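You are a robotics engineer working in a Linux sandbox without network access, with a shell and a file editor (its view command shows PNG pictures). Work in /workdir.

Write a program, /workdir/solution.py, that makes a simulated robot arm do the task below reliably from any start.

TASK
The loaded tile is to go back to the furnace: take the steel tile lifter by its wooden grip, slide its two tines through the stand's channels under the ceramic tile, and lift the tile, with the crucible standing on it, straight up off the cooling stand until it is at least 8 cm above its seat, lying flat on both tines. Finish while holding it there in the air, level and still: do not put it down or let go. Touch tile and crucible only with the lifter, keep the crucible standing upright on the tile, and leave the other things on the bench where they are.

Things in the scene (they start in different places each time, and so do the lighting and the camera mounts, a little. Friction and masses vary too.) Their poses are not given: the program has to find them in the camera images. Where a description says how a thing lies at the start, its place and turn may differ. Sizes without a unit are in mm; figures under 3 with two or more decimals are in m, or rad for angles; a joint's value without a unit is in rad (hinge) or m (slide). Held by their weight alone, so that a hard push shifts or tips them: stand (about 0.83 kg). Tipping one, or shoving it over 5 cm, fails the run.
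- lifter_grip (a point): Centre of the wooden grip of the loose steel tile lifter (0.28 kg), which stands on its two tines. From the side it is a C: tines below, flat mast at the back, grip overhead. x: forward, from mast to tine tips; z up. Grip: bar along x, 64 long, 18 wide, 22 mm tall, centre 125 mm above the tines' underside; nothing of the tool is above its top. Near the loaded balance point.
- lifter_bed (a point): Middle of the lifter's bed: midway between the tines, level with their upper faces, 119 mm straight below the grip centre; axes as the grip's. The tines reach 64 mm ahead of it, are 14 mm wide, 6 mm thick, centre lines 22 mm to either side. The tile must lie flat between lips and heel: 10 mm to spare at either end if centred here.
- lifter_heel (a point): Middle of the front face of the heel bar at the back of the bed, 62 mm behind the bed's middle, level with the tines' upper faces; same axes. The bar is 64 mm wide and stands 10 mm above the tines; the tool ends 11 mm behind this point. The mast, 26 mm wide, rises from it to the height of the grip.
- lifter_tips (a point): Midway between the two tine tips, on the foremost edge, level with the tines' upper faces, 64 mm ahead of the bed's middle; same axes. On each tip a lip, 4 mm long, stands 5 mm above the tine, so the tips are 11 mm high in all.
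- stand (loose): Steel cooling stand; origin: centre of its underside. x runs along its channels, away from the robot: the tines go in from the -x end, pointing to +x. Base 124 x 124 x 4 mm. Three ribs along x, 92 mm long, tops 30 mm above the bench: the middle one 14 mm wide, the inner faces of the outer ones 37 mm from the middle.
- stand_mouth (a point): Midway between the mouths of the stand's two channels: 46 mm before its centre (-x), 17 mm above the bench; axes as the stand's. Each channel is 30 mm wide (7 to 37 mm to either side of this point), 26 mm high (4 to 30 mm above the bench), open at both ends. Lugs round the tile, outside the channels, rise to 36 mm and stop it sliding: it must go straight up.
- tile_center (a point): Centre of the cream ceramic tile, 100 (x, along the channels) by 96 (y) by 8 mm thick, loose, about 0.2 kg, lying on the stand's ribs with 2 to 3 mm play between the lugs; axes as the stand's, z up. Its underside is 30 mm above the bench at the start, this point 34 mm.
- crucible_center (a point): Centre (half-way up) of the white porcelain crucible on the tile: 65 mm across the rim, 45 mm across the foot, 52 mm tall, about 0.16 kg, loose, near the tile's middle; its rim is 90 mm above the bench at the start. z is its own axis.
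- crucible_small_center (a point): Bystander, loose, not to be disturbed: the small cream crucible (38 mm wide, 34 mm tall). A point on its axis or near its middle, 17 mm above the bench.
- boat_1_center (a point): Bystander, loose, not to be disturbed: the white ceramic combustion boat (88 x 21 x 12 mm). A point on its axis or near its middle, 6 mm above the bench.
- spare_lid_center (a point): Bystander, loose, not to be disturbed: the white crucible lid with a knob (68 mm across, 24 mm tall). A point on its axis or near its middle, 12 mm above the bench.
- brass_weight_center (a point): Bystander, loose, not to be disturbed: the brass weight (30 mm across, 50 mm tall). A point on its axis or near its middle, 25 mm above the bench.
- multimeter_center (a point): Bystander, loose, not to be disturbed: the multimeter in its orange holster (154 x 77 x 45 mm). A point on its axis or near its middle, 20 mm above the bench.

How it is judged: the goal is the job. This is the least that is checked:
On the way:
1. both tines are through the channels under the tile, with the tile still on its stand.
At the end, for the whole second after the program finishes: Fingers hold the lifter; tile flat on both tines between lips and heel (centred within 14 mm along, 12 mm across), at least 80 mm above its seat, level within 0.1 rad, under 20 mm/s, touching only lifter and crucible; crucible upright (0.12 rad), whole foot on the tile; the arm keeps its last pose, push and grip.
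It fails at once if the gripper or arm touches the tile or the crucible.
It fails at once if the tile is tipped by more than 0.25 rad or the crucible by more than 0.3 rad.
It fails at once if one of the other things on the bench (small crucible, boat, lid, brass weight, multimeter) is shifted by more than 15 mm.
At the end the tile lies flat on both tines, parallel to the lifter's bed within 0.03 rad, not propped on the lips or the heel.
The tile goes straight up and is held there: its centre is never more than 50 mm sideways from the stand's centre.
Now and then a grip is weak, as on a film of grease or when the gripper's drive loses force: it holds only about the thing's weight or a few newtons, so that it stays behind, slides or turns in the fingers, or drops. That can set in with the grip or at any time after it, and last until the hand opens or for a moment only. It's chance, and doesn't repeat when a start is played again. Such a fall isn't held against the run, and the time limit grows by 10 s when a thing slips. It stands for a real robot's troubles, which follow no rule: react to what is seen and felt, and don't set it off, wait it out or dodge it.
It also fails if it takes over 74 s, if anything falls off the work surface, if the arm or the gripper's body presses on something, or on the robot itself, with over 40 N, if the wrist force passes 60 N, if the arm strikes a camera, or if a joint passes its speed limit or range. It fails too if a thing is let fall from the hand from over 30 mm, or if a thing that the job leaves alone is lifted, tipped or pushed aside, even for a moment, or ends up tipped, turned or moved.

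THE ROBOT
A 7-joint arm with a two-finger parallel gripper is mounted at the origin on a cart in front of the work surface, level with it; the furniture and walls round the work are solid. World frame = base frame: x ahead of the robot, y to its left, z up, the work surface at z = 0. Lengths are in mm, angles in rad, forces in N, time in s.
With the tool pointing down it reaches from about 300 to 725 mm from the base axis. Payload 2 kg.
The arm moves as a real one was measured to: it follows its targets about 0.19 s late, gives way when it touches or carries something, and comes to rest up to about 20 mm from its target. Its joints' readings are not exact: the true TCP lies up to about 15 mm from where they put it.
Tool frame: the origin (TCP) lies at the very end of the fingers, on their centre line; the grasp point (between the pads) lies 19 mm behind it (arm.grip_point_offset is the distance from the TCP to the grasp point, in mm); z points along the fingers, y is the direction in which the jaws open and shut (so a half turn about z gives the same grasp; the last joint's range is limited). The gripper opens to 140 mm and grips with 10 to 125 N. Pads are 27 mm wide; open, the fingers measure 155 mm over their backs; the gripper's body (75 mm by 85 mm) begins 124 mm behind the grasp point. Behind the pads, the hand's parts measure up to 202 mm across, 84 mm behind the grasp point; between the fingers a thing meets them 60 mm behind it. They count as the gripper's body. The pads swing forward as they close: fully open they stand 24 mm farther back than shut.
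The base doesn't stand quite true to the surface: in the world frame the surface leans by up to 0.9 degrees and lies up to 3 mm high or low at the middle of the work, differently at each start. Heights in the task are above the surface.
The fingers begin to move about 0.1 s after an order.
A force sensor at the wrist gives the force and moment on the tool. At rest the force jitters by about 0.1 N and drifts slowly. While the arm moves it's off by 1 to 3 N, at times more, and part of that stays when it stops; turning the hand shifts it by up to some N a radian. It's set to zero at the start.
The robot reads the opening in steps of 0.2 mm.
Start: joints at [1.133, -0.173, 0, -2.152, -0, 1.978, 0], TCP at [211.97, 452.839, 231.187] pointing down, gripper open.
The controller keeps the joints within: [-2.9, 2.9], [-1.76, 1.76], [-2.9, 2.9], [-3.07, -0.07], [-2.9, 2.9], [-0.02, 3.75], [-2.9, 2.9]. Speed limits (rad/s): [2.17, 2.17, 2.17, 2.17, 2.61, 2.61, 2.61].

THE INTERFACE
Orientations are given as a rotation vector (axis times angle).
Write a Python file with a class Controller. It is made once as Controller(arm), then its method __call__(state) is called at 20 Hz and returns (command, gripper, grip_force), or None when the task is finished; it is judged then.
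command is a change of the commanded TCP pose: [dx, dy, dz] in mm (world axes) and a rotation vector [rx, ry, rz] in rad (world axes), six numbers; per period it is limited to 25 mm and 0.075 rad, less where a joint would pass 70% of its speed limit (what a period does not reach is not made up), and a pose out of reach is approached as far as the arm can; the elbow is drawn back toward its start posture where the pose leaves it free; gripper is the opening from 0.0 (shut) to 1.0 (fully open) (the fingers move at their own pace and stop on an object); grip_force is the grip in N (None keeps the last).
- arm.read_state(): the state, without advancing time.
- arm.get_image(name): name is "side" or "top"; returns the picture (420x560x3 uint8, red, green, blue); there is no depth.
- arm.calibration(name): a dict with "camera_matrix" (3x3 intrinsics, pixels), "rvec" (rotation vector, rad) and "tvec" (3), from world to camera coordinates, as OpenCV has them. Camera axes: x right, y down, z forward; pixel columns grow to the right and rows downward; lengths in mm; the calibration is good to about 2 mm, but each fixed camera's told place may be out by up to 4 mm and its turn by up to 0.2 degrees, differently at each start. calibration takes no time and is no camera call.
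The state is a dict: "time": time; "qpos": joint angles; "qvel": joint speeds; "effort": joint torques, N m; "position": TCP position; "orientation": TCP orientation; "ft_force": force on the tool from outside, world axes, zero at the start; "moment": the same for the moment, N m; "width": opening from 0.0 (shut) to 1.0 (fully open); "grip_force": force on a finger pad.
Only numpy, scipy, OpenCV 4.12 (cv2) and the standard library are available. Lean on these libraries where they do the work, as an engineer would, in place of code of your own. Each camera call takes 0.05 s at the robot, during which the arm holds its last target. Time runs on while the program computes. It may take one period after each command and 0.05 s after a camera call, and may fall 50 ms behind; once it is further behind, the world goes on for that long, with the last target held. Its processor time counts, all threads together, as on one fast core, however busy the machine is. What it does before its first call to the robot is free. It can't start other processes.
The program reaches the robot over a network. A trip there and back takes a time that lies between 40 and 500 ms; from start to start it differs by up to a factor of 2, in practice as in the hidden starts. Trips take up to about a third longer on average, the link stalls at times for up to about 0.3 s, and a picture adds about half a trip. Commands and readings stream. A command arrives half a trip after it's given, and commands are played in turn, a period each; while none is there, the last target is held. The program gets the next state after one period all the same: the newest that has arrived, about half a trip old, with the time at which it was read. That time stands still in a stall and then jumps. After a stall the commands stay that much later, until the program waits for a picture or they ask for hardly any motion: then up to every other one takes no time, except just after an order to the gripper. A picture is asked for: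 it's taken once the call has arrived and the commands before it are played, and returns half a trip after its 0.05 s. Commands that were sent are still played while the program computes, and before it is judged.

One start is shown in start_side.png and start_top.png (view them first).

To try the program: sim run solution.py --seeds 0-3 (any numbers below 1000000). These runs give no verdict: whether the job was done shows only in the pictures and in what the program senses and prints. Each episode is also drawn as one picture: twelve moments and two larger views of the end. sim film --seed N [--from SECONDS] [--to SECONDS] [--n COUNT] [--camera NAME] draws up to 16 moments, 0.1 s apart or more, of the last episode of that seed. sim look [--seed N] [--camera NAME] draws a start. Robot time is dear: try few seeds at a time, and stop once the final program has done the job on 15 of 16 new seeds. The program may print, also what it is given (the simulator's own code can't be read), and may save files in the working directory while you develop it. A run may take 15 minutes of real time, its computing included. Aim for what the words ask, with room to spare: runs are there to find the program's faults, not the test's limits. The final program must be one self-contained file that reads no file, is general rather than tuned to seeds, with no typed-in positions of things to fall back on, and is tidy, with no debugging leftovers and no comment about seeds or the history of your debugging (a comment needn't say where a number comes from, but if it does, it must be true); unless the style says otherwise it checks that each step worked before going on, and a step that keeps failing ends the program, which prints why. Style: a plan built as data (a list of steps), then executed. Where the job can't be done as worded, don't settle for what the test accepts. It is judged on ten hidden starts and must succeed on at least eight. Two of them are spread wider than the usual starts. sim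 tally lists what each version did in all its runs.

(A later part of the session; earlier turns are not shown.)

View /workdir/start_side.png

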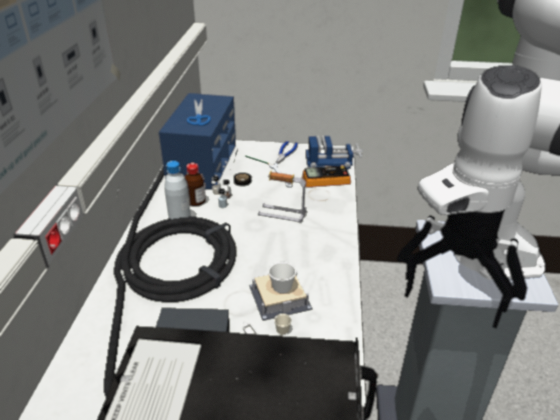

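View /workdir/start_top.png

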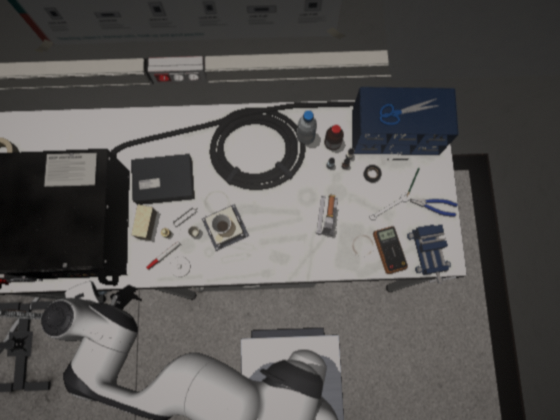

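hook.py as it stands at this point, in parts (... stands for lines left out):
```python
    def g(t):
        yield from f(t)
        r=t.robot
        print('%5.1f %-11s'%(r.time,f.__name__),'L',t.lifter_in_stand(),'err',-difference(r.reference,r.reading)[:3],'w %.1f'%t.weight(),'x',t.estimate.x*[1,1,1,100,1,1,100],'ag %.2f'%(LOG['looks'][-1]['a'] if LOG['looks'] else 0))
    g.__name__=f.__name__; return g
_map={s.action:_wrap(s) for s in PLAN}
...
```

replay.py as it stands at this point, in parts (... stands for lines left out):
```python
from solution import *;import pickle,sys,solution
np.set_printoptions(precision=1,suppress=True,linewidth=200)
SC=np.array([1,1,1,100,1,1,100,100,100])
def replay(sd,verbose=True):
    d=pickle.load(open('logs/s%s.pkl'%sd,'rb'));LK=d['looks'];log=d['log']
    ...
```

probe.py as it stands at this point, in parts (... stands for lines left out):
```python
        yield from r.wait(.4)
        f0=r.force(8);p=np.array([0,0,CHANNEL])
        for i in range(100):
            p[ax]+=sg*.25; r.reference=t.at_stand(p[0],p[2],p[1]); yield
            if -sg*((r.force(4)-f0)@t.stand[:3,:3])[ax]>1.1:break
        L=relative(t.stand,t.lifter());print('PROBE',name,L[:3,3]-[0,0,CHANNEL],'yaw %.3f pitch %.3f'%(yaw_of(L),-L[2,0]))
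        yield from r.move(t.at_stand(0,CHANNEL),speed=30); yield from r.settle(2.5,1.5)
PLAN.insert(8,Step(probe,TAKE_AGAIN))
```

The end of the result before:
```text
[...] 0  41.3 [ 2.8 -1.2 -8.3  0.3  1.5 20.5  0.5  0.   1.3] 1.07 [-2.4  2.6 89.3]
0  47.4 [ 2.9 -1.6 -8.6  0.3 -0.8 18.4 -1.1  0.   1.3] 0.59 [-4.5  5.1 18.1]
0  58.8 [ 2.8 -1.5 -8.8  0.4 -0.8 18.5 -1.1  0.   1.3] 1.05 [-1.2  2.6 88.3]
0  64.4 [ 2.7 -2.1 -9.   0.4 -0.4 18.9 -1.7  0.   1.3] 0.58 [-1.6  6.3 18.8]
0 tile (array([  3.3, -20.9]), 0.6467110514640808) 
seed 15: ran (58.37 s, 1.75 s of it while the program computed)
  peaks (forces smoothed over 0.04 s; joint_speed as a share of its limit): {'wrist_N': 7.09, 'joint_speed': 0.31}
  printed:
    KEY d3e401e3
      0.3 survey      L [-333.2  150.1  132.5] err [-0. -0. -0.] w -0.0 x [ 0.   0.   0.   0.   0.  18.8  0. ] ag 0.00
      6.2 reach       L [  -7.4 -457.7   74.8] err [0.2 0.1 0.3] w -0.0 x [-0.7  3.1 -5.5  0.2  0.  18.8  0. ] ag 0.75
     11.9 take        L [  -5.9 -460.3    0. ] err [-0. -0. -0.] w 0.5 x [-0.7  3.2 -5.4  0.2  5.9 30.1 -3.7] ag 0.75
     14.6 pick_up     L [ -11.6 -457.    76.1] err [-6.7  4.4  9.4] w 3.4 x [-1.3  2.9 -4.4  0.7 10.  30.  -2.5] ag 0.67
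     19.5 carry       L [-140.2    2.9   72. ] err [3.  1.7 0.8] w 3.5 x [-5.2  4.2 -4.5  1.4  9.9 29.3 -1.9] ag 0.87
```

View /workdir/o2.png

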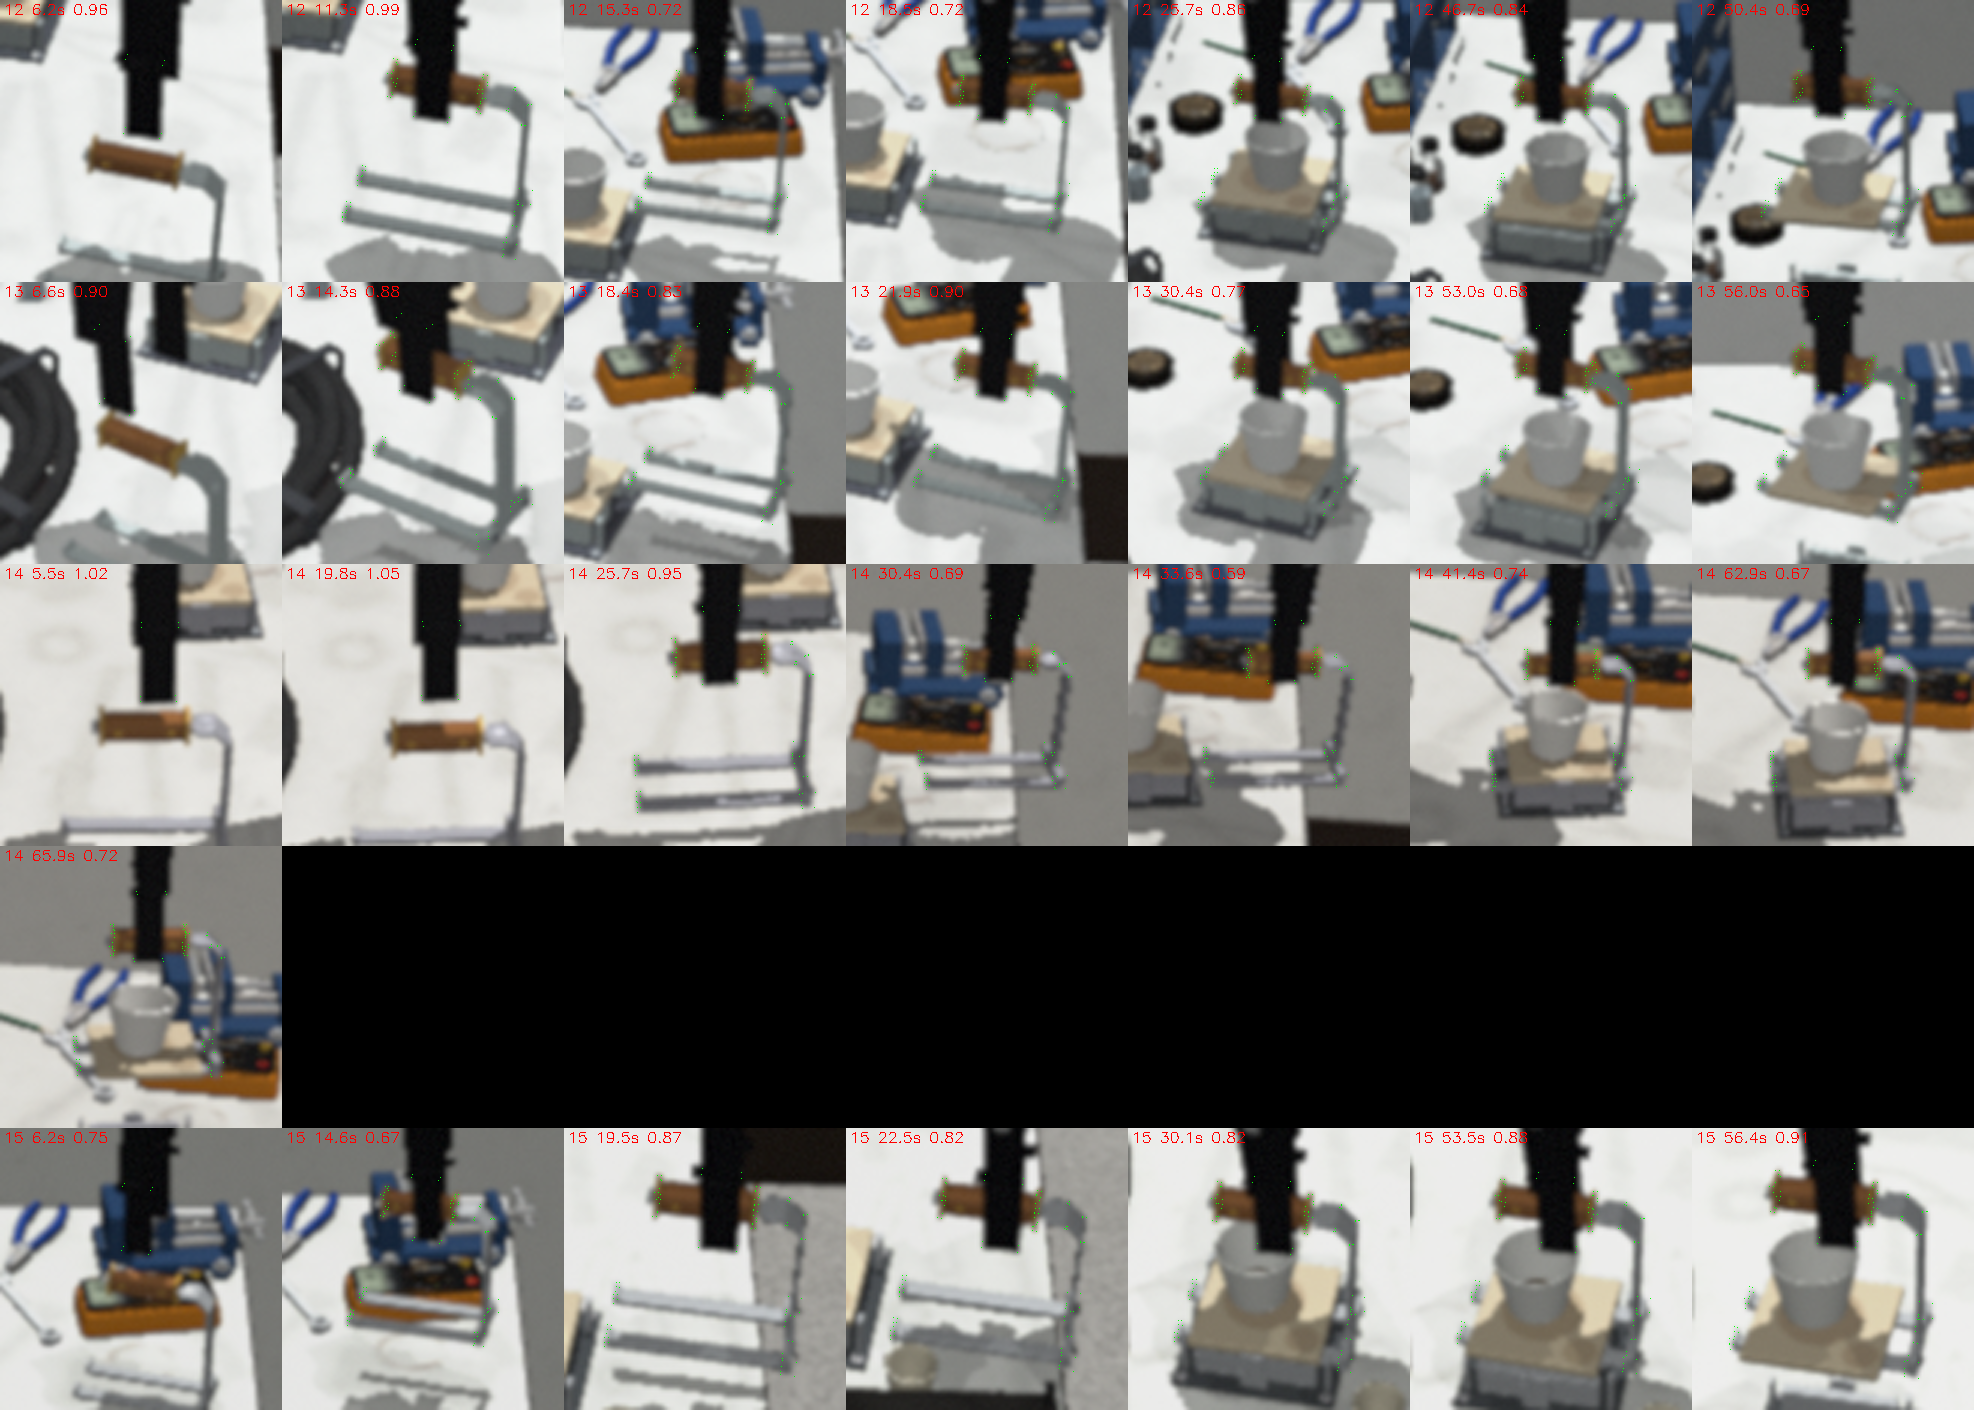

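```bash
cd /workdir; python3 - <<'E'
from solution import *;from plot import plot;import pickle
L=pickle.load(open('logs/s15.pkl','rb'))['log'];L=[l for l in L if 4<l[0]['time']<32];g=lambda k:np.array([s[0][k] for s in L]);t=g('time');R=np.array([s[1][:3,3] for s in L]);B=np.array([difference(s[2],s[1]) for s in L])
E=np.array([difference(pose(L[i][0]['position'],L[i][0]['orientation'])@FLIP,L[max(i-6,0)][1]) for i in range(len(L))])
print(t[1:][np.diff(t)==0])
plot(t,[('z',np.c_[R[:,2],g('position')[:,2],R[:,2]+B[:,2]]),('err',E[:,:3].clip(-20,20)),('rerr',E[:,3:].clip(-.04,.04)),('bias',B[:,:3]),('rbias',B[:,3:]),('f',g('ft_force')),('qv',g('qvel')[:,[1,3,5]].clip(-.2,.2))],'o1.png')
E
```

View /workdir/o1.png

```text
[ 6.5667  6.5667  6.5667  6.5667 10.9417 10.9417 25.9583 27.6917 27.6917]
```

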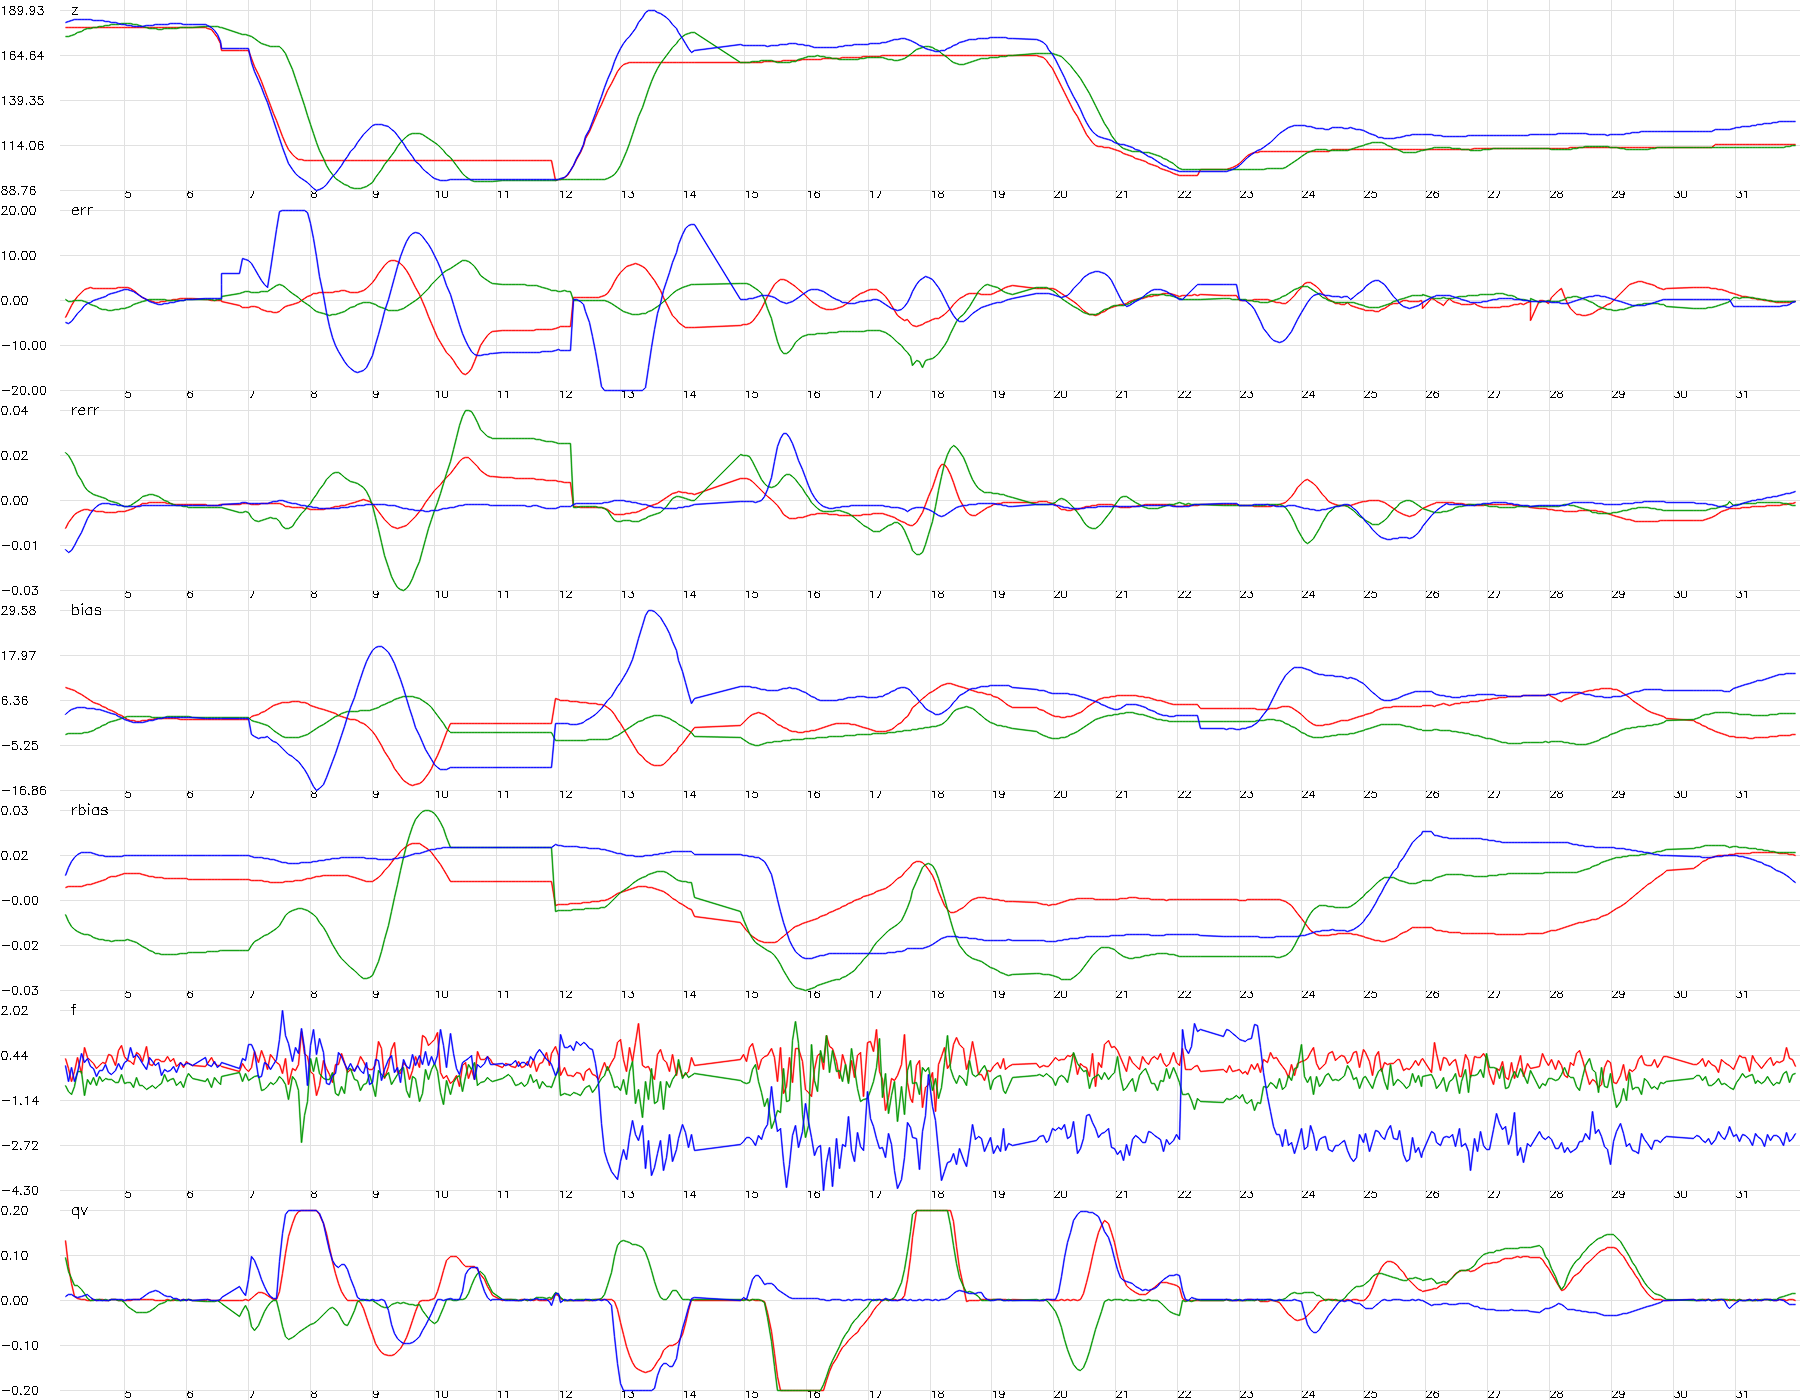

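```bash
cd /workdir; python3 - <<'E'
s=open('solution.py').read()
def rep(a,b,n=1):
    global s
    assert s.count(a)==n,(a,s.count(a))
    s=s.replace(a,b)
def between(a,b,new):
    global s
    i=s.index(a);j=s.index(b,i);s=s[:i]+new+s[j:]
rep('STAND_HULL = Shape([box("hull", (-54, 54), (-54, 54), (4, 38))])','STAND_HULL = Shape([box("hull", (-66, 66), (-62, 62), (0, 36))])')
rep("- 0.15 * abs(turn)","- 0.3 * abs(turn)")
rep("JAW_SPAN = 140.0\n","BASE = 4.0               # thickness of the stand's base\nJAW_SPAN = 140.0\n")
rep('(-62, 62), (0, 4))]','(-62, 62), (0, BASE))]')
between("def tines_under_tile","class HandEstimate",'''def in_stand(stand, lifter):
    """Whether the tines reach over the stand's base, so that they cannot simply be raised."""
    x, y, _ = relative(stand, lifter)[:3, 3]
    return -66 < x + TIPS < 100 and abs(y) < 30


def locate_lifter(cameras, pictures, stand, lifter):
    """Refine the pose of the lifter standing free, on the bench or in the stand."""
    views = [View(cameras[n], pictures[n], lifter_parts(lifter)) for n in ("top", "side")]
    parts_of = handle_parts if in_stand(stand, lifter) else lifter_parts
    if not in_stand(stand, lifter) and stand[1, 3] > lifter[1, 3]:
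        views[1].hide(stand_hulls(stand))
    if in_stand(stand, lifter) and relative(stand, lifter)[0, 3] > -30:
        # Far enough in to lie flat on the base.
        flat = relative(stand, lifter)
        lifter = stand @ level((*flat[:2, 3], BASE + TINE), yaw_of(flat))
        lifter = fit_pose(views, parts_of, lifter, (10, 10, 0, 0, 0, 0.1))
    else:
        lifter = fit_pose(views[:1], parts_of, lifter, (10, 10, 0, 0, 0, 0.2))
        lifter = pose(best_shift(views[1], parts_of(lifter), lifter[:3, 3], np.diag([0, 0, 25.0]))[1]) @ lifter
        lifter = fit_pose(views, parts_of, lifter, (10, 10, 6, 0.02, 0.04, 0.2))
    return lifter, max(np.mean([v.agreement(parts) for v in views])
                       for parts in (parts_of(lifter), [(GRIP, lifter)]))


''')
between("    def update(self, state):","    @property\n    def lag",'''    def update(self, state):
        self.sense(state)
        self.fresh, self.last_time = self.time != self.last_time, self.time
        if self.fresh:
            self.forces.append(np.array(state["ft_force"], float))
            return
        # A stall of the link leaves all later commands late, until a picture is waited for.
        self.backlog += 1
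        if self.backlog > 1:
            self.picture("side")

''')
rep("        self.last_time, self.rest, self.resting = None, 0, False\n","        self.last_time, self.fresh, self.backlog = None, False, 0\n")
rep("if self.steering and not self.resting:","if self.steering and self.fresh:")
rep("0.9 / self.lag * error + 0.35 *","0.8 / self.lag * error + 0.3 *")
rep('''        return picture

    def stay''','''        self.past.extend([self.reference] * (self.lag - 3))      # all commands have been played
        self.backlog = 0
        return picture

    def stay''')
between("# ---------------------------------------------------------------------- task","ENDMARK","") if False else None
i=s.index("# ---------------------------------------------------------------------- task")
s=s[:i]+'''# ---------------------------------------------------------------------- task

GRIP_FORCE = 90.0
READY_OPENING = 64.0
HOVER = 80.0             # hand above its grasp pose while the fingers are sighted
CARRY = 72.0             # bed height that clears the loose things on the bench
STANDOFF = -138.0        # bed's x in the stand's frame, with the tips just short of its base
CHANNEL = 17.0           # bed height that centres the tips in the channels
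AIM_BIAS = -2.3          # y of the channels as felt with the tines, less y as the side camera shows it
TRIAL_LIFT = 9.0
FULL_LIFT = 105.0
LEAST_LOAD = 2.0         # tile and crucible weigh about 3.5 N
LEAST_AGREEMENT = 0.35   # of a model's edges with the picture's, for it to count as seen
SLIP = (5, 5, 0.07)      # change of the lifter's x, z and pitch in the hand that counts as a slip


class StepFailed(Exception):
    """A step's check did not pass."""


class GripFailed(StepFailed):
    """The lifter is not, or no longer, held as it should be."""


def check(condition, why, failure=StepFailed):
    if not condition:
        raise failure(why)


def way_round_stand(place):
    """Corners, in the stand's frame, between a place beside the stand and the channel mouths."""
    x, y, _ = place
    if x < STANDOFF + 25:
        return []
    side = np.copysign(100.0, y)
    corner = (STANDOFF + 12, side)
    return [corner] if abs(y) > abs(side) else [(x, side), corner]


class Task:
    """The steps that the plan is made of. Each is a generator and checks its own result."""

    def __init__(self, arm):
        self.robot = Robot(arm)
        self.cameras = {name: Camera(arm.calibration(name)) for name in ("top", "side")}
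        self.pad_centre = float(arm.grip_point_offset)
        self.estimate = HandEstimate(self.pad_centre)
        self.home = self.robot.reading
        self.stand = None
        self.lean = 0.0              # of the bench, along the channels
        self.parked = None           # the lifter's pose before it was last taken
        self.free_spot = None        # where it stood at the start
        self.inserted = False        # the tines are in the stand, or on their way in
        self.empty = 0.0             # vertical force reading with the hand empty
        self.hanging = 0.0           # and with the bare lifter hanging in it
        self.last_picture = None

    # Helpers

    def lifter(self):
        return self.estimate.lifter(self.robot.reading)

    def bed(self):
        """Where the lifter's bed is, in the stand's frame."""
        return relative(self.stand, self.lifter())[:3, 3]

    def at_stand(self, x, y, z):
        """The reading that puts the lifter's bed level at this place in the stand's frame."""
        return self.estimate.reading_for_lifter(self.stand @ pose((x, y, z)))

    def over_grip(self, height):
        """The reading that puts the pads this far above the parked lifter's grip."""
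        tcp = transform(self.parked, (0, 0, GRIP_HEIGHT)) + (0, 0, height - self.pad_centre)
        return self.estimate.reading_for_hand(level(tcp, yaw_of(self.parked)))

    def adopt_stand(self, seen):
        self.stand = level(seen[:3, 3], yaw_of(seen)) @ pose((0, AIM_BIAS, 0), (0, self.lean, 0))

    def lift_force(self, samples=6):
        return self.robot.force(samples)[2]

    def check_hold(self):
        check(self.robot.opening > 10, "the lifter left the fingers", GripFailed)
        check(self.robot.squeeze > GRIP_FORCE / 2, "the gripper lost its force", GripFailed)

    def holding(self, motion):
        """Run a motion, watching that the lifter stays in the hand."""
        for _ in motion:
            self.check_hold()
            yield

    def look(self, held=(), hidden_by=()):
        """Update the estimate from a new side picture; returns whether it showed what is expected."""
        robot, trial = self.robot, deepcopy(self.estimate)
        self.last_picture = robot.picture("side")
        agreement = trial.look(self.cameras["side"], self.last_picture, robot.reading, robot.opening, held, hidden_by)
        if agreement > LEAST_AGREEMENT:
            self.estimate = trial
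        return agreement > LEAST_AGREEMENT

    def look_at_lifter(self):
        """Returns how the lifter's pose in the hand has changed since it was last seen."""
        before = self.estimate.grasp
        if self.inserted:
            lift = max(self.bed()[2] - SEAT, 0)
            hulls = load_hulls(up(lift) @ self.stand) + (stand_hulls(self.stand) if lift < 40 else [])
            seen = self.look((MAST, GRIP), hulls)
        else:
            seen = self.look((TINES, MAST, GRIP))
        check(seen, "the lifter is not seen in the hand", GripFailed)
        return self.estimate.grasp - before

    def inspect_grasp(self, allowed_change=SLIP):
        change = self.look_at_lifter()
        off_centre = self.estimate.grasp - (0, self.pad_centre, 0)
        if np.any(abs(change) > allowed_change) or np.any(abs(off_centre) > (14, 13, 0.12)):
            self.estimate.x[HandEstimate.GRASP] -= change      # it is set down as it was taken
            raise GripFailed("the lifter has slipped or sits badly in the fingers")

    def creep(self, start, end, speed_at):
        """Lead the bed along a line in the stand's frame, holding back while the arm strays from it."""
        start, end = np.array(start, float), np.array(end, float)
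        length = np.linalg.norm(end - start)
        direction, done = (end - start) / max(length, 1e-6), 0.0
        for _ in range(round((5 + length / 15) / PERIOD)):
            bed = self.bed()
            astray = np.linalg.norm(np.cross(bed - start, direction))
            speed = min(speed_at(bed), 10 + 2 * (length - done)) * np.interp(astray, (1.5, 4), (1, 0.1))
            done = min(done + speed * PERIOD, length)
            self.robot.reference = self.at_stand(*(start + done * direction))
            yield
            if done == length:
                return
        raise StepFailed("the arm makes no headway")

    def descend_until(self, supported, depth, speed):
        """Lower the hand until supported(samples) holds, also at rest; returns False if depth runs out."""
        robot = self.robot
        floor = robot.reading[2, 3] - depth
        for _ in range(round((depth + 15) / speed / PERIOD)):
            bottomed = robot.reading[2, 3] < floor
            if bottomed or supported(2):
                yield from robot.rest()
                if bottomed or supported(4):
                    break
            robot.reference = up(-speed * PERIOD) @ robot.reference
            yield
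        return supported(4)

    # Steps of the job

    def survey(self):
        yield
        pictures = {name: self.robot.picture(name) for name in self.cameras}
        first = self.stand is None
        lifter = search_lifter(self.cameras, pictures)
        stand = search_stand(self.cameras, pictures) if first else self.stand
        stand, agreement = locate_stand(self.cameras, pictures, stand, lifter)
        check(agreement > LEAST_AGREEMENT, "the stand was not found")
        lifter, agreement = locate_lifter(self.cameras, pictures, stand @ pose(rotvec=(0, self.lean, 0)), lifter)
        check(agreement > LEAST_AGREEMENT and tilt_of(lifter) < 0.3, "the lifter was not found upright")
        if first:
            # The tall mast shows how the bench leans; the noisy figure is shrunk a little.
            self.lean = np.clip(0.75 * lifter[:3, 2] @ stand[:3, 0], -0.015, 0.015)
            self.free_spot = level(lifter[:3, 3], yaw_of(lifter))
        self.adopt_stand(stand)
        self.parked, self.inserted = lifter, in_stand(stand, lifter)

    def reach(self):
        robot = self.robot
        robot.jaws = READY_OPENING
        yield from robot.move(self.over_grip(HOVER), speed=300)
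        yield from robot.settle(6)
        check(robot.miss() < 15, "the arm does not reach the lifter")
        check(self.look(), "the fingers were not seen")

    def straddle(self):
        robot = self.robot
        self.empty = self.lift_force()
        way = [self.over_grip(height) for height in (45, 0)]
        for _ in robot.move(*[T for T in way if T[2, 3] < robot.reference[2, 3] + 20], speed=80):
            check(self.lift_force(3) - self.empty < 5, "the fingers ran onto something")
            yield
        yield from robot.settle(2.5, patience=3)
        check(robot.miss() < 6, "the hand does not come to the grip")
        self.empty = self.lift_force(4)

    def grip(self):
        robot = self.robot
        yield from robot.rest([*np.linspace(READY_OPENING, 12, 22), 0])
        check(12 < robot.opening < 22, "the fingers did not close on the grip", GripFailed)
        check(robot.squeeze > GRIP_FORCE / 2, "the gripper does not keep its force")
        self.estimate.grasped(robot.reading, self.parked)

    def pick_up(self):
        robot = self.robot
        if self.inserted:
            yield from self.holding(robot.move(self.at_stand(*self.bed()[:2], CHANNEL), speed=20))
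            yield from self.holding(robot.settle(3))
            check(self.empty - self.lift_force() > 1, "the lifter stayed behind", GripFailed)
        else:
            yield from self.holding(robot.move(up(CARRY - TINE) @ robot.reference, speed=80))
            yield from self.holding(robot.settle(8, patience=0.6))
        self.hanging = self.lift_force()
        self.inspect_grasp(allowed_change=(12, 14, 0.09))

    def carry(self):
        if self.inserted:
            return
        robot = self.robot
        corners = way_round_stand(self.bed()) + [(STANDOFF, 0)]
        yield from self.holding(robot.move(*[self.at_stand(x, y, CARRY) for x, y in corners], speed=170))
        yield from self.holding(robot.settle(8, patience=0.8))
        self.hanging = self.lift_force()
        self.inspect_grasp()

    def touch_bench(self):
        if self.inserted:
            return
        robot = self.robot
        for _ in self.holding(robot.move(self.at_stand(STANDOFF, 0, TINE + 14), speed=70)):
            check(self.lift_force(3) - self.hanging < 4, "the lifter came down on something")
            yield
        found = yield from self.descend_until(lambda n: self.lift_force(n) - self.hanging > 1.8, 60, 14)
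        self.check_hold()
        check(found and abs(self.bed()[2] - TINE) < 16, "the bench was not felt where it should be", GripFailed)
        self.estimate.touched(robot.reading, self.stand)
        self.inspect_grasp()

    def line_up(self):
        robot = self.robot
        x = self.bed()[0] if self.inserted else STANDOFF
        yield from self.holding(robot.move(self.at_stand(x, 0, CHANNEL - 1), speed=40))
        yield from self.holding(robot.settle(3))
        _, y, z = self.bed()
        check(abs(y) < 5 and abs(z - CHANNEL) < 6, "the tines do not line up with the channels")

    def insert(self):
        robot = self.robot
        self.inserted, free = True, robot.force(4)
        speed_at = lambda bed: 25 if bed[0] + TIPS < MOUTH + 3 else 42
        for _ in self.holding(self.creep((self.bed()[0], 0, CHANNEL), (0, 0, CHANNEL), speed_at)):
            check(np.linalg.norm((robot.force(4) - free)[:2]) < 2.5, "the tines ran into the stand")
            yield
        yield from self.holding(robot.settle(4))
        self.inspect_grasp()
        x, y, _ = self.bed()
        check(abs(x) < 9 and abs(y) < 7, "the bed is not under the tile")

    def take_load(self):
        self.hanging = self.lift_force()
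        yield from self.holding(self.creep((0, 0, CHANNEL), (0, 0, SEAT + TRIAL_LIFT), lambda bed: 14))
        yield from self.holding(self.robot.settle(3, patience=1))
        load = self.hanging - self.lift_force()
        check(load > LEAST_LOAD, "the tile's weight did not come onto the hand", GripFailed)
        check(load < 9, "the lifter caught on the stand", GripFailed)
        self.inspect_grasp()

    def lift(self):
        robot = self.robot
        yield from self.holding(robot.move(self.at_stand(0, 0, SEAT + FULL_LIFT), speed=60))
        yield from self.holding(robot.settle(4, patience=1))

    def confirm(self):
        yield from self.holding(self.robot.rest(resume=False))
        check(np.all(abs(self.look_at_lifter()) < SLIP), "the lifter is moving in the fingers")
        check(self.bed()[2] > SEAT + 88, "the tile is not high enough")
        check(tilt_of(self.lifter()) < 0.07, "the tile is not level")
        check(self.hanging - self.lift_force() > LEAST_LOAD / 2, "the tile's weight is not felt")
        offset, agreement = locate_tile(self.cameras["side"], self.last_picture, self.lifter())
        check(agreement > LEAST_AGREEMENT and np.all(abs(offset) < (11, 13)), "the tile is not seen lying on the bed")
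        yield from self.holding(self.robot.wait(0.2))

    # Steps that lead back to a state from which the job can be taken up again

    def back_out(self):
        robot = self.robot
        robot.reference = robot.reading
        x, y, z = self.bed()
        yield from self.holding(robot.move(self.at_stand(min(x, STANDOFF), y, max(z, CHANNEL - 3)), speed=50))
        yield from self.holding(robot.settle(5))
        check(self.bed()[0] < STANDOFF + 10, "the tines do not come out of the stand")
        self.inserted = False
        yield from self.holding(robot.move(self.at_stand(STANDOFF, 0, CARRY), speed=70))
        stand, agreement = refine_stand(self.cameras["side"], robot.picture("side"), self.stand, self.lifter())
        check(agreement > LEAST_AGREEMENT, "the stand was not found again")
        self.adopt_stand(stand)

    def set_down(self):
        """Stand the lifter where it is safe to let go, if it is still in the hand."""
        robot = self.robot
        yield from robot.rest()
        here, there = self.bed(), relative(self.stand, self.free_spot)[:3, 3]
        way, speed, floor = [], 50, BASE
        if self.inserted and here[2] > SEAT + 25:
            way = [self.at_stand(0, 0, SEAT + 25)]
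        elif not self.inserted:
            speed, floor = 140, min(there[2] - TINE, 0)
            hangs_free = self.empty - self.lift_force() > 1 or here[2] < TINE + 3
            if hangs_free and np.hypot(*(there - here)[:2]) > 25:
                corners = [here[:2], *way_round_stand(here), *way_round_stand(there)[::-1]]
                way = [self.at_stand(x, y, CARRY) for x, y in corners]
                way.append(self.estimate.reading_for_lifter(up(CARRY - TINE) @ self.free_spot))
        for _ in robot.move(*way, speed=speed) if way else ():
            if robot.opening < 10:
                break
            yield
        hand_height = relative(self.stand, self.estimate.hand(robot.reading))[2, 3]
        depth = hand_height - (floor + TINE + GRIP_HEIGHT - self.pad_centre - 6)
        yield from self.descend_until(lambda n: self.lift_force(n) - self.empty > 1 or robot.opening < 10, depth, 25)

    def let_go(self):
        robot = self.robot
        yield from robot.rest(np.linspace(robot.opening, READY_OPENING, 12))
        check(robot.opening > READY_OPENING - 10, "the hand does not open")

    def clear_view(self):
        robot = self.robot
        rise = max(self.home[2, 3] - robot.reference[2, 3], 0)
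        yield from robot.move(up(rise) @ robot.reference, speed=200)
        yield from robot.move(self.home, speed=330)
        yield from robot.wait(robot.lag * PERIOD)


# ---------------------------------------------------------------------- plan

# When a step fails its remedy is run, and the plan is taken up again at the step that
# names. A failed grip always calls for TAKE_AGAIN.
Step = namedtuple("Step", "action remedy")
Remedy = namedtuple("Remedy", "actions resume_at")

LOOK_AGAIN = Remedy([Task.clear_view], Task.survey)
GRIP_AGAIN = Remedy([Task.let_go], Task.straddle)
TAKE_AGAIN = Remedy([Task.set_down, Task.let_go, Task.clear_view], Task.survey)
AIM_AGAIN = Remedy([Task.back_out], Task.carry)
LEVEL_AGAIN = Remedy([], Task.lift)

PLAN = [
    Step(Task.survey, LOOK_AGAIN),
    Step(Task.reach, LOOK_AGAIN),
    Step(Task.straddle, LOOK_AGAIN),
    Step(Task.grip, GRIP_AGAIN),
    Step(Task.pick_up, TAKE_AGAIN),
    Step(Task.carry, TAKE_AGAIN),
    Step(Task.touch_bench, AIM_AGAIN),
    Step(Task.line_up, AIM_AGAIN),
    Step(Task.insert, AIM_AGAIN),
    Step(Task.take_load, TAKE_AGAIN),
    Step(Task.lift, TAKE_AGAIN),
    Step(Task.confirm, LEVEL_AGAIN),
]
MAX_FAILURES = 3         # of any one step


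class Controller:
    def __init__(self, arm):
        self.task = Task(arm)
        self.run = self.execute(PLAN)

    def execute(self, plan):
        robot, actions = self.task.robot, [step.action for step in plan]
        pending, failures = deque(plan), Counter()
        while pending:
            step = pending.popleft()
            name = step.action.__name__
            try:
                yield from step.action(self.task)
            except StepFailed as why:
                print(f"{robot.time:.1f} s: {name} failed: {why}.")
                failures[name] += 1
                if failures[name] == MAX_FAILURES:
                    print(f"Giving up: {name} keeps failing.")
                    return
                robot.steering = True
                remedy = TAKE_AGAIN if isinstance(why, GripFailed) else step.remedy
                pending = deque([Step(action, remedy) for action in remedy.actions]
                                + plan[actions.index(remedy.resume_at):])
        print(f"{robot.time:.1f} s: done, holding the tile above its stand.")

    def __call__(self, state):
        robot = self.task.robot
        robot.update(state)
        try:
            next(self.run)
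        except StopIteration:
            return None
        return robot.command(), robot.jaws / JAW_SPAN, GRIP_FORCE
'''
rep("import deque, namedtuple","import Counter, deque, namedtuple")
between("    def stay(self):","    def wait(self",'''    def rest(self, jaws=(), resume=True):
        """Hold the commanded target while the jaws go through the given openings and all comes
        to rest. The pose reached becomes the reference, from which steering may resume."""
        self.steering = False
        for self.jaws in jaws:
            yield
        yield from self.wait(self.lag * PERIOD)
        self.reference = self.reading
        self.past.extend([self.reference] * self.past.maxlen)
        self.bias, self.last_error = difference(self.target, self.reference), np.zeros(6)
        self.steering = resume

''')
open('solution.py','w').write(s)
h=open('hook.py').read().replace("lifter_in_stand","bed").replace("t.weight()","(t.empty-t.lift_force())").replace("[1,1,1,100,1,1,100]","[1,1,1,100,1,1,100,100,100]")
open('hook.py','w').write(h)
p=open('probe.py').read().replace("at_stand(p[0],p[2],p[1])","at_stand(*p)").replace("at_stand(0,CHANNEL)","at_stand(0,0,CHANNEL)").replace("insert(8","insert(9")
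open('probe.py','w').write(p)
r=open('replay.py').read().replace("tines_under_tile","in_stand");open('replay.py','w').write(r)
E
OMP_NUM_THREADS=1 python3 replay.py 1 12 13 3 | cut -c1-100;  bash go.sh 4-7 probe.py | grep -v -E "survey|reach|line_up|drawn|KEY|printed" | cut -c1-170
```

```text
12   6.2 [-2.   2.1 -3.9  0.1  0.  18.8  0.   0.   1.3] 0.98 [-208.2  329.6   82.5]
12  11.3 [-2.7  0.5 -6.2  0.3 -0.3 20.3 -0.7  0.4  1.2] 0.99 [-194.1  328.5   71. ]
12  15.3 [-3.   0.3 -6.   0.4 -0.3 20.3 -1.   0.5  1.2] 0.74 [-132.4    2.1   72. ]
12  18.5 [-3.4 -2.2 -7.3  0.5 -0.8 20.2 -0.9  0.5  1.2] 0.73 [-138.4   -1.1    6.2]
12  25.7 [-3.3 -1.9 -7.8  0.5 -0.6 20.1 -4.5  0.5  1.3] 0.91 [ 6.   2.6 16.4]
12  46.7 [-3.3 -1.8 -8.2  0.5 -0.7 20.  -4.3  0.5  1.3] 0.84 [ 0.6  1.9 38.9]
12  50.4 [-1.8 -1.5 -8.2  0.6 -0.5 19.9 -4.5  0.5  1.3] 0.70 [ -1.3   2.9 137. ]
12 tile (array([ 0.7, -6.2]), 0.541290819644928) centre [-3.  -2.6] centre [-2.6 -3.2] 
13   6.6 [ 0.2  0.8 -1.5  0.   0.  18.8  0.   0.   1.2] 0.91 [-70.3 312.6  86.6]
13  14.3 [-1.1 -1.9 -3.2  0.5  2.  19.2  0.7  0.4  1.2] 0.89 [-63.8 308.5  78.5]
13  18.4 [-2.9 -1.8 -2.7  0.6  2.  19.   0.9  0.4  1.1] 0.83 [-137.9   -4.3   70. ]
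13  21.9 [-3.6 -3.4 -3.9  0.6  1.5 18.8  1.   0.4  1.1] 0.90 [-138.3   -1.4    5.9]
13  30.4 [-3.7 -3.5 -3.9  0.6  1.5 18.8  1.   0.4  1.1] 0.83 [ 2.1  1.7 16.2]
13  53.0 [-3.6 -3.4 -4.1  0.6  1.5 19.   0.7  0.5  1.1] 0.69 [-0.7  1.4 40. ]
13  56.0 [-2.  -3.3 -4.2  0.7  1.6 19.3  0.6  0.5  1.1] 0.65 [  1.4   1.7 136.9]
13 tile (array([ 0.2, -4.7]), 0.5208927989006042) centre [-3.1 -0.6] centre [-3.1 -0.7] 
3   5.7 [-2.3 -0.2  0.1 -0.1  0.  18.8  0.   0.   1.1] 0.87 [-52.2 352.2  85.4]
3  11.2 [-4.9  3.   2.3 -0.3  1.8 11.5 -1.8  0.4  1.2] 0.25 [-46.  352.4  71.4]
3  21.3 [-4.8  3.1  2.3 -0.4  1.8 11.4 -1.8  0.4  1.2] 0.89 [-42.9 352.1  81.1]
3  26.8 [-5.1  1.8  1.3 -0.1 -1.2 21.3 -1.   0.9  1.2] 0.83 [-43.8 352.4  78.1]
3  32.2 [-5.3  1.8  1.4 -0.1 -1.4 21.1 -1.1  0.8  1.2] 0.67 [-132.7    4.5   76.8]
3  35.4 [-5.7 -3.2 -2.  -0.  -1.7 21.1 -1.   0.8  1.2] 0.70 [-138.1    0.8    6.5]
3  44.9 [-5.7 -3.1 -2.1  0.  -1.7 21.1 -1.1  0.8  1.2] 0.89 [ 2.9  1.3 16.5]
3  47.6 [-6.  -3.1 -2.2  0.  -1.5 21.2 -1.3  0.9  1.2] 0.86 [-1.2  1.4 40. ]
3  50.7 [-5.  -3.1 -1.9  0.1 -1.7 20.9 -1.6  0.9  1.2] 0.83 [ -1.5   1.1 135.9]
3 tile (array([ 7.5, -4. ]), 0.5840912461280823) 
seed 4: ran (56.39 s, 1.87 s of it while the program computed)
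  peaks (forces smoothed over 0.04 s; joint_speed as a share of its limit): {'wrist_N': 6.77, 'joint_speed': 0.25}
      8.6 straddle    L [  85.  -124.7    5.9] err [ 0.1  1.9 -0.2] w -0.0 x [-8.5  1.8 -5.4  0.1  0.  18.8  0.   0.   1.2] ag 0.98
     10.0 grip        L [  85.7 -124.5    6.1] err [-0. -0. -0.] w -4.2 x [-8.5  1.8 -5.4  0.1  0.1 18.7  0.  -0.   1.2] ag 0.98
     12.2 pick_up     L [  87.3 -125.    72.9] err [ 0.6 -0.1  0.1] w 2.6 x [-8.2  1.1 -6.5  0.2  0.8 20.5  0.2 -0.1  1.2] ag 0.86
     16.1 carry       L [-133.7    2.8   72.8] err [ 4.5  1.6 -0.7] w 2.7 x [-7.1 -0.3 -5.5  0.3  0.5 21.   0.3 -0.1  1.2] ag 0.86
     19.4 touch_bench L [-136.2   -4.     6.5] err [ 0. -0.  0.] w -1.4 x [-7.5 -4.8 -6.9  0.5  0.5 21.3  0.4 -0.2  1.2] ag 0.84
     26.9 insert      L [ 2.5 -1.8 16.2] err [ 1.6 -2.4 -0.3] w 2.7 x [-7.7 -4.5 -7.5  0.4  0.6 21.2  0.3 -0.2  1.3] ag 0.94
    PROBE y+ [-0.4  9.1 -0.6] yaw 0.005 pitch 0.004
    PROBE y- [ 1.5 -6.9 -1.2] yaw -0.000 pitch -0.001
    PROBE z- [-2.5 -1.7 -6.7] yaw -0.001 pitch 0.009
    PROBE z+ [-0.3 -0.1 13. ] yaw -0.000 pitch 0.002
     51.3 take_load   L [ 0.8  0.6 40.1] err [0.6 0.1 1.5] w 6.3 x [-7.6 -4.3 -7.7  0.5  0.6 21.1  0.1 -0.2  1.3] ag 0.98
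     53.9 lift        L [  0.1   0.5 136.8] err [0.2 0.4 1.8] w 6.0 x [-7.6 -4.3 -7.7  0.5  0.6 21.1  0.1 -0.2  1.3] ag 0.98
          tile [-0.3  1.9] 0.55
     54.8 confirm     L [  1.    0.7 136.6] err [ 0. -0. -0.] w 6.3 x [-6.8 -4.  -8.1  0.6  0.6 21.3 -0.3 -0.2  1.3] ag 0.94
    54.8 s: done, holding the tile above its stand.
    trip 0.072 stand [517.9 108.3]
seed 5: ran (51.38 s, 1.6 s of it while the program computed)
  peaks (forces smoothed over 0.04 s; joint_speed as a share of its limit): {'wrist_N': 6.72, 'joint_speed': 0.25}
      7.8 straddle    L [  4.6 241.2   8.3] err [-0.8 -0.3  1. ] w 0.0 x [-5.1  0.8 -1.8 -0.1  0.  18.8  0.   0.   1.2] ag 0.85
      9.2 grip        L [  7.2 242.9   7.3] err [-0. -0. -0.] w -3.2 x [-5.1  0.8 -1.9 -0.1 -0.3 17.2 -0.8  0.   1.2] ag 0.85
     11.4 pick_up     L [  6.9 244.1  73.4] err [ 0.5  1.1 -0. ] w 2.5 x [-6.5 -0.8 -2.4  0.3  0.5 17.9  0.3  0.8  1.2] ag 0.86
     15.1 carry       L [-142.6    0.2   70.4] err [-3.   0.4 -1.8] w 2.5 x [-7.1 -0.7 -2.7  0.4 -0.  18.4  0.3  1.   1.2] ag 0.64
     18.4 touch_bench L [-136.3    0.6    6.2] err [ 0. -0.  0.] w -1.0 x [-7.2 -0.1 -2.1  0.4 -0.2 18.3  0.1  1.1  1.2] ag 0.72
     25.2 insert      L [ 4.2 -0.5 16.2] err [ 3.7 -0.8 -0.9] w 2.5 x [-7.2 -0.2 -2.   0.4 -0.3 18.3  0.2  1.1  1.2] ag 0.72
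    PROBE y+ [-0.3 10.2  0.2] yaw -0.003 pitch 0.003
    PROBE y- [-0.9 -5.6  0.5] yaw -0.000 pitch -0.001
    PROBE z- [ 1.6 -0.4 -7. ] yaw -0.000 pitch 0.000
    PROBE z+ [-0.9 -0.1 11.5] yaw -0.000 pitch 0.002
     46.6 take_load   L [ 0.5 -0.2 40.1] err [ 0.1 -0.2  1.2] w 5.8 x [-7.1 -0.1 -2.1  0.4 -0.3 18.3  0.1  1.2  1.2] ag 0.69
     49.1 lift        L [  0.3   0.1 136.7] err [0.3 0.1 1.7] w 5.8 x [-7.1 -0.1 -2.1  0.4 -0.3 18.3  0.1  1.2  1.2] ag 0.69
          tile [-0.3  3.3] 0.61
     49.9 confirm     L [  1.    0.5 136.6] err [ 0. -0.  0.] w 6.0 x [-6.2 -0.  -2.3  0.4 -0.5 18.4 -0.2  1.2  1.2] ag 0.52
    49.9 s: done, holding the tile above its stand.
    trip 0.067 stand [467.6 -90.3]
seed 6: ran (56.18 s, 1.56 s of it while the program computed)
  peaks (forces smoothed over 0.04 s; joint_speed as a share of its limit): {'wrist_N': 7.03, 'joint_speed': 0.31}
      9.2 straddle    L [  45.8 -237.7    5.6] err [ 0.2  0.7 -0.2] w -0.0 x [-1.   1.3 -3.5  0.   0.  18.8  0.   0.   1.2] ag 0.81
     10.7 grip        L [  45.5 -237.2    5.8] err [-0. -0. -0.] w -3.4 x [-1.   1.4 -3.5  0.  -0.6 18.9  0.3 -0.   1.2] ag 0.81
     12.9 pick_up     L [  44.8 -238.5   69. ] err [-0.7  0.  -3.5] w 2.3 x [-1.6  0.1 -4.7  0.2  1.3 20.7  1.4  0.3  1.2] ag 0.92
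     16.8 carry       L [-134.4    5.    72.4] err [ 3.1  4.1 -0.8] w 2.8 x [-0.8 -1.  -4.1  0.6  1.  21.4  1.1  0.2  1.2] ag 0.93
     20.1 touch_bench L [-138.7   -3.8    6.3] err [0. 0. 0.] w -1.1 x [-1.6 -4.7 -6.6  0.7  0.6 21.5  1.3  0.3  1.2] ag 0.93
     27.9 insert      L [ 1.4 -1.3 16.7] err [ 1.1 -1.1 -0.3] w 3.0 x [-1.6 -4.6 -6.6  0.7  0.5 21.5  1.1  0.3  1.2] ag 0.93
    PROBE y+ [-0.2 11.1 -0. ] yaw -0.002 pitch 0.002
    PROBE y- [ 0.1 -4.2 -0.2] yaw -0.002 pitch -0.001
    PROBE z- [-1.4 -0.9 -6.8] yaw -0.000 pitch 0.003
    PROBE z+ [-0.8 -0.5 12.7] yaw -0.000 pitch 0.002
     51.1 take_load   L [-0.1 -0.1 38.3] err [-0.1 -0.1 -0.5] w 6.6 x [-1.8 -4.5 -6.7  0.7  0.7 21.4  0.9  0.3  1.2] ag 0.96
     53.7 lift        L [  0.3   0.2 135.5] err [0.3 0.2 0.5] w 6.0 x [-1.8 -4.5 -6.7  0.7  0.7 21.4  0.9  0.3  1.2] ag 0.96
          tile [-0.4  3.5] 0.68
     54.7 confirm     L [  1.7   0.3 135.5] err [-0. -0. -0.] w 6.5 x [-0.7 -4.4 -6.7  0.8  1.2 21.5  0.6  0.3  1.3] ag 0.90
    54.7 s: done, holding the tile above its stand.
    trip 0.083 stand [551.5 117. ]
seed 7: ran (52.25 s, 1.54 s of it while the program computed)
  peaks (forces smoothed over 0.04 s; joint_speed as a share of its limit): {'wrist_N': 7.05, 'joint_speed': 0.17}
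      7.3 straddle    L [-81.4 294.7  10.3] err [-0.2 -0.   0.8] w 0.0 x [ 0.2  1.2 -2.3  0.   0.  18.8  0.   0.   1.2] ag 0.86
      8.8 grip        L [-81.6 296.3   9.5] err [-0. -0. -0.] w -3.5 x [ 0.2  1.2 -2.3  0.   0.  18.5 -0.3  0.   1.2] ag 0.86
     10.9 pick_up     L [-80.6 298.8  75.4] err [0.2 1.4 0.1] w 2.7 x [ 0.4  0.9 -3.2  0.   1.9 19.2  0.3  0.6  1.2] ag 0.91
     15.2 carry       L [-134.    -2.8   70.6] err [ 3.6 -2.7 -1.6] w 2.6 x [ 0.2  0.9 -3.2  0.1  1.9 19.4  0.2  0.6  1.2] ag 0.72
     18.4 touch_bench L [-138.5    1.2    6.1] err [-0.  0.  0.] w -0.1 x [-0.5  2.1 -2.1  0.1  1.4 19.3 -0.1  0.6  1.2] ag 0.70
     25.4 insert      L [ 1.2 -0.3 16.8] err [ 1.2 -0.4 -0.3] w 3.0 x [-0.8  2.1 -2.   0.2  1.4 19.3 -0.3  0.6  1.2] ag 0.77
    PROBE y+ [ 1.3 11.4 -0.4] yaw -0.003 pitch 0.001
    PROBE y- [-1.  -4.6  0.1] yaw -0.001 pitch 0.001
    PROBE z- [-1.7  0.2 -5.2] yaw -0.001 pitch 0.002
    PROBE z+ [-0.5  0.1 14.5] yaw -0.000 pitch 0.001
     47.3 take_load   L [ 1.   0.3 37.3] err [ 0.9 -0.1 -0.7] w 6.9 x [-0.9  2.4 -2.8  0.2  1.5 19.1 -0.5  0.7  1.2] ag 0.79
     50.0 lift        L [  0.3   0.1 136.8] err [0.3 0.1 1.8] w 6.3 x [-0.9  2.4 -2.8  0.2  1.5 19.1 -0.5  0.7  1.2] ag 0.79
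          tile [-0.6  0.6] 0.61
     50.8 confirm     L [  1.3   0.7 136.6] err [0. 0. 0.] w 6.7 x [-0.   2.8 -3.3  0.3  1.8 19.5 -0.7  0.7  1.2] ag 0.67
    50.8 s: done, holding the tile above its stand.
    trip 0.061 stand [ 548.2 -127.5]
4 run
```

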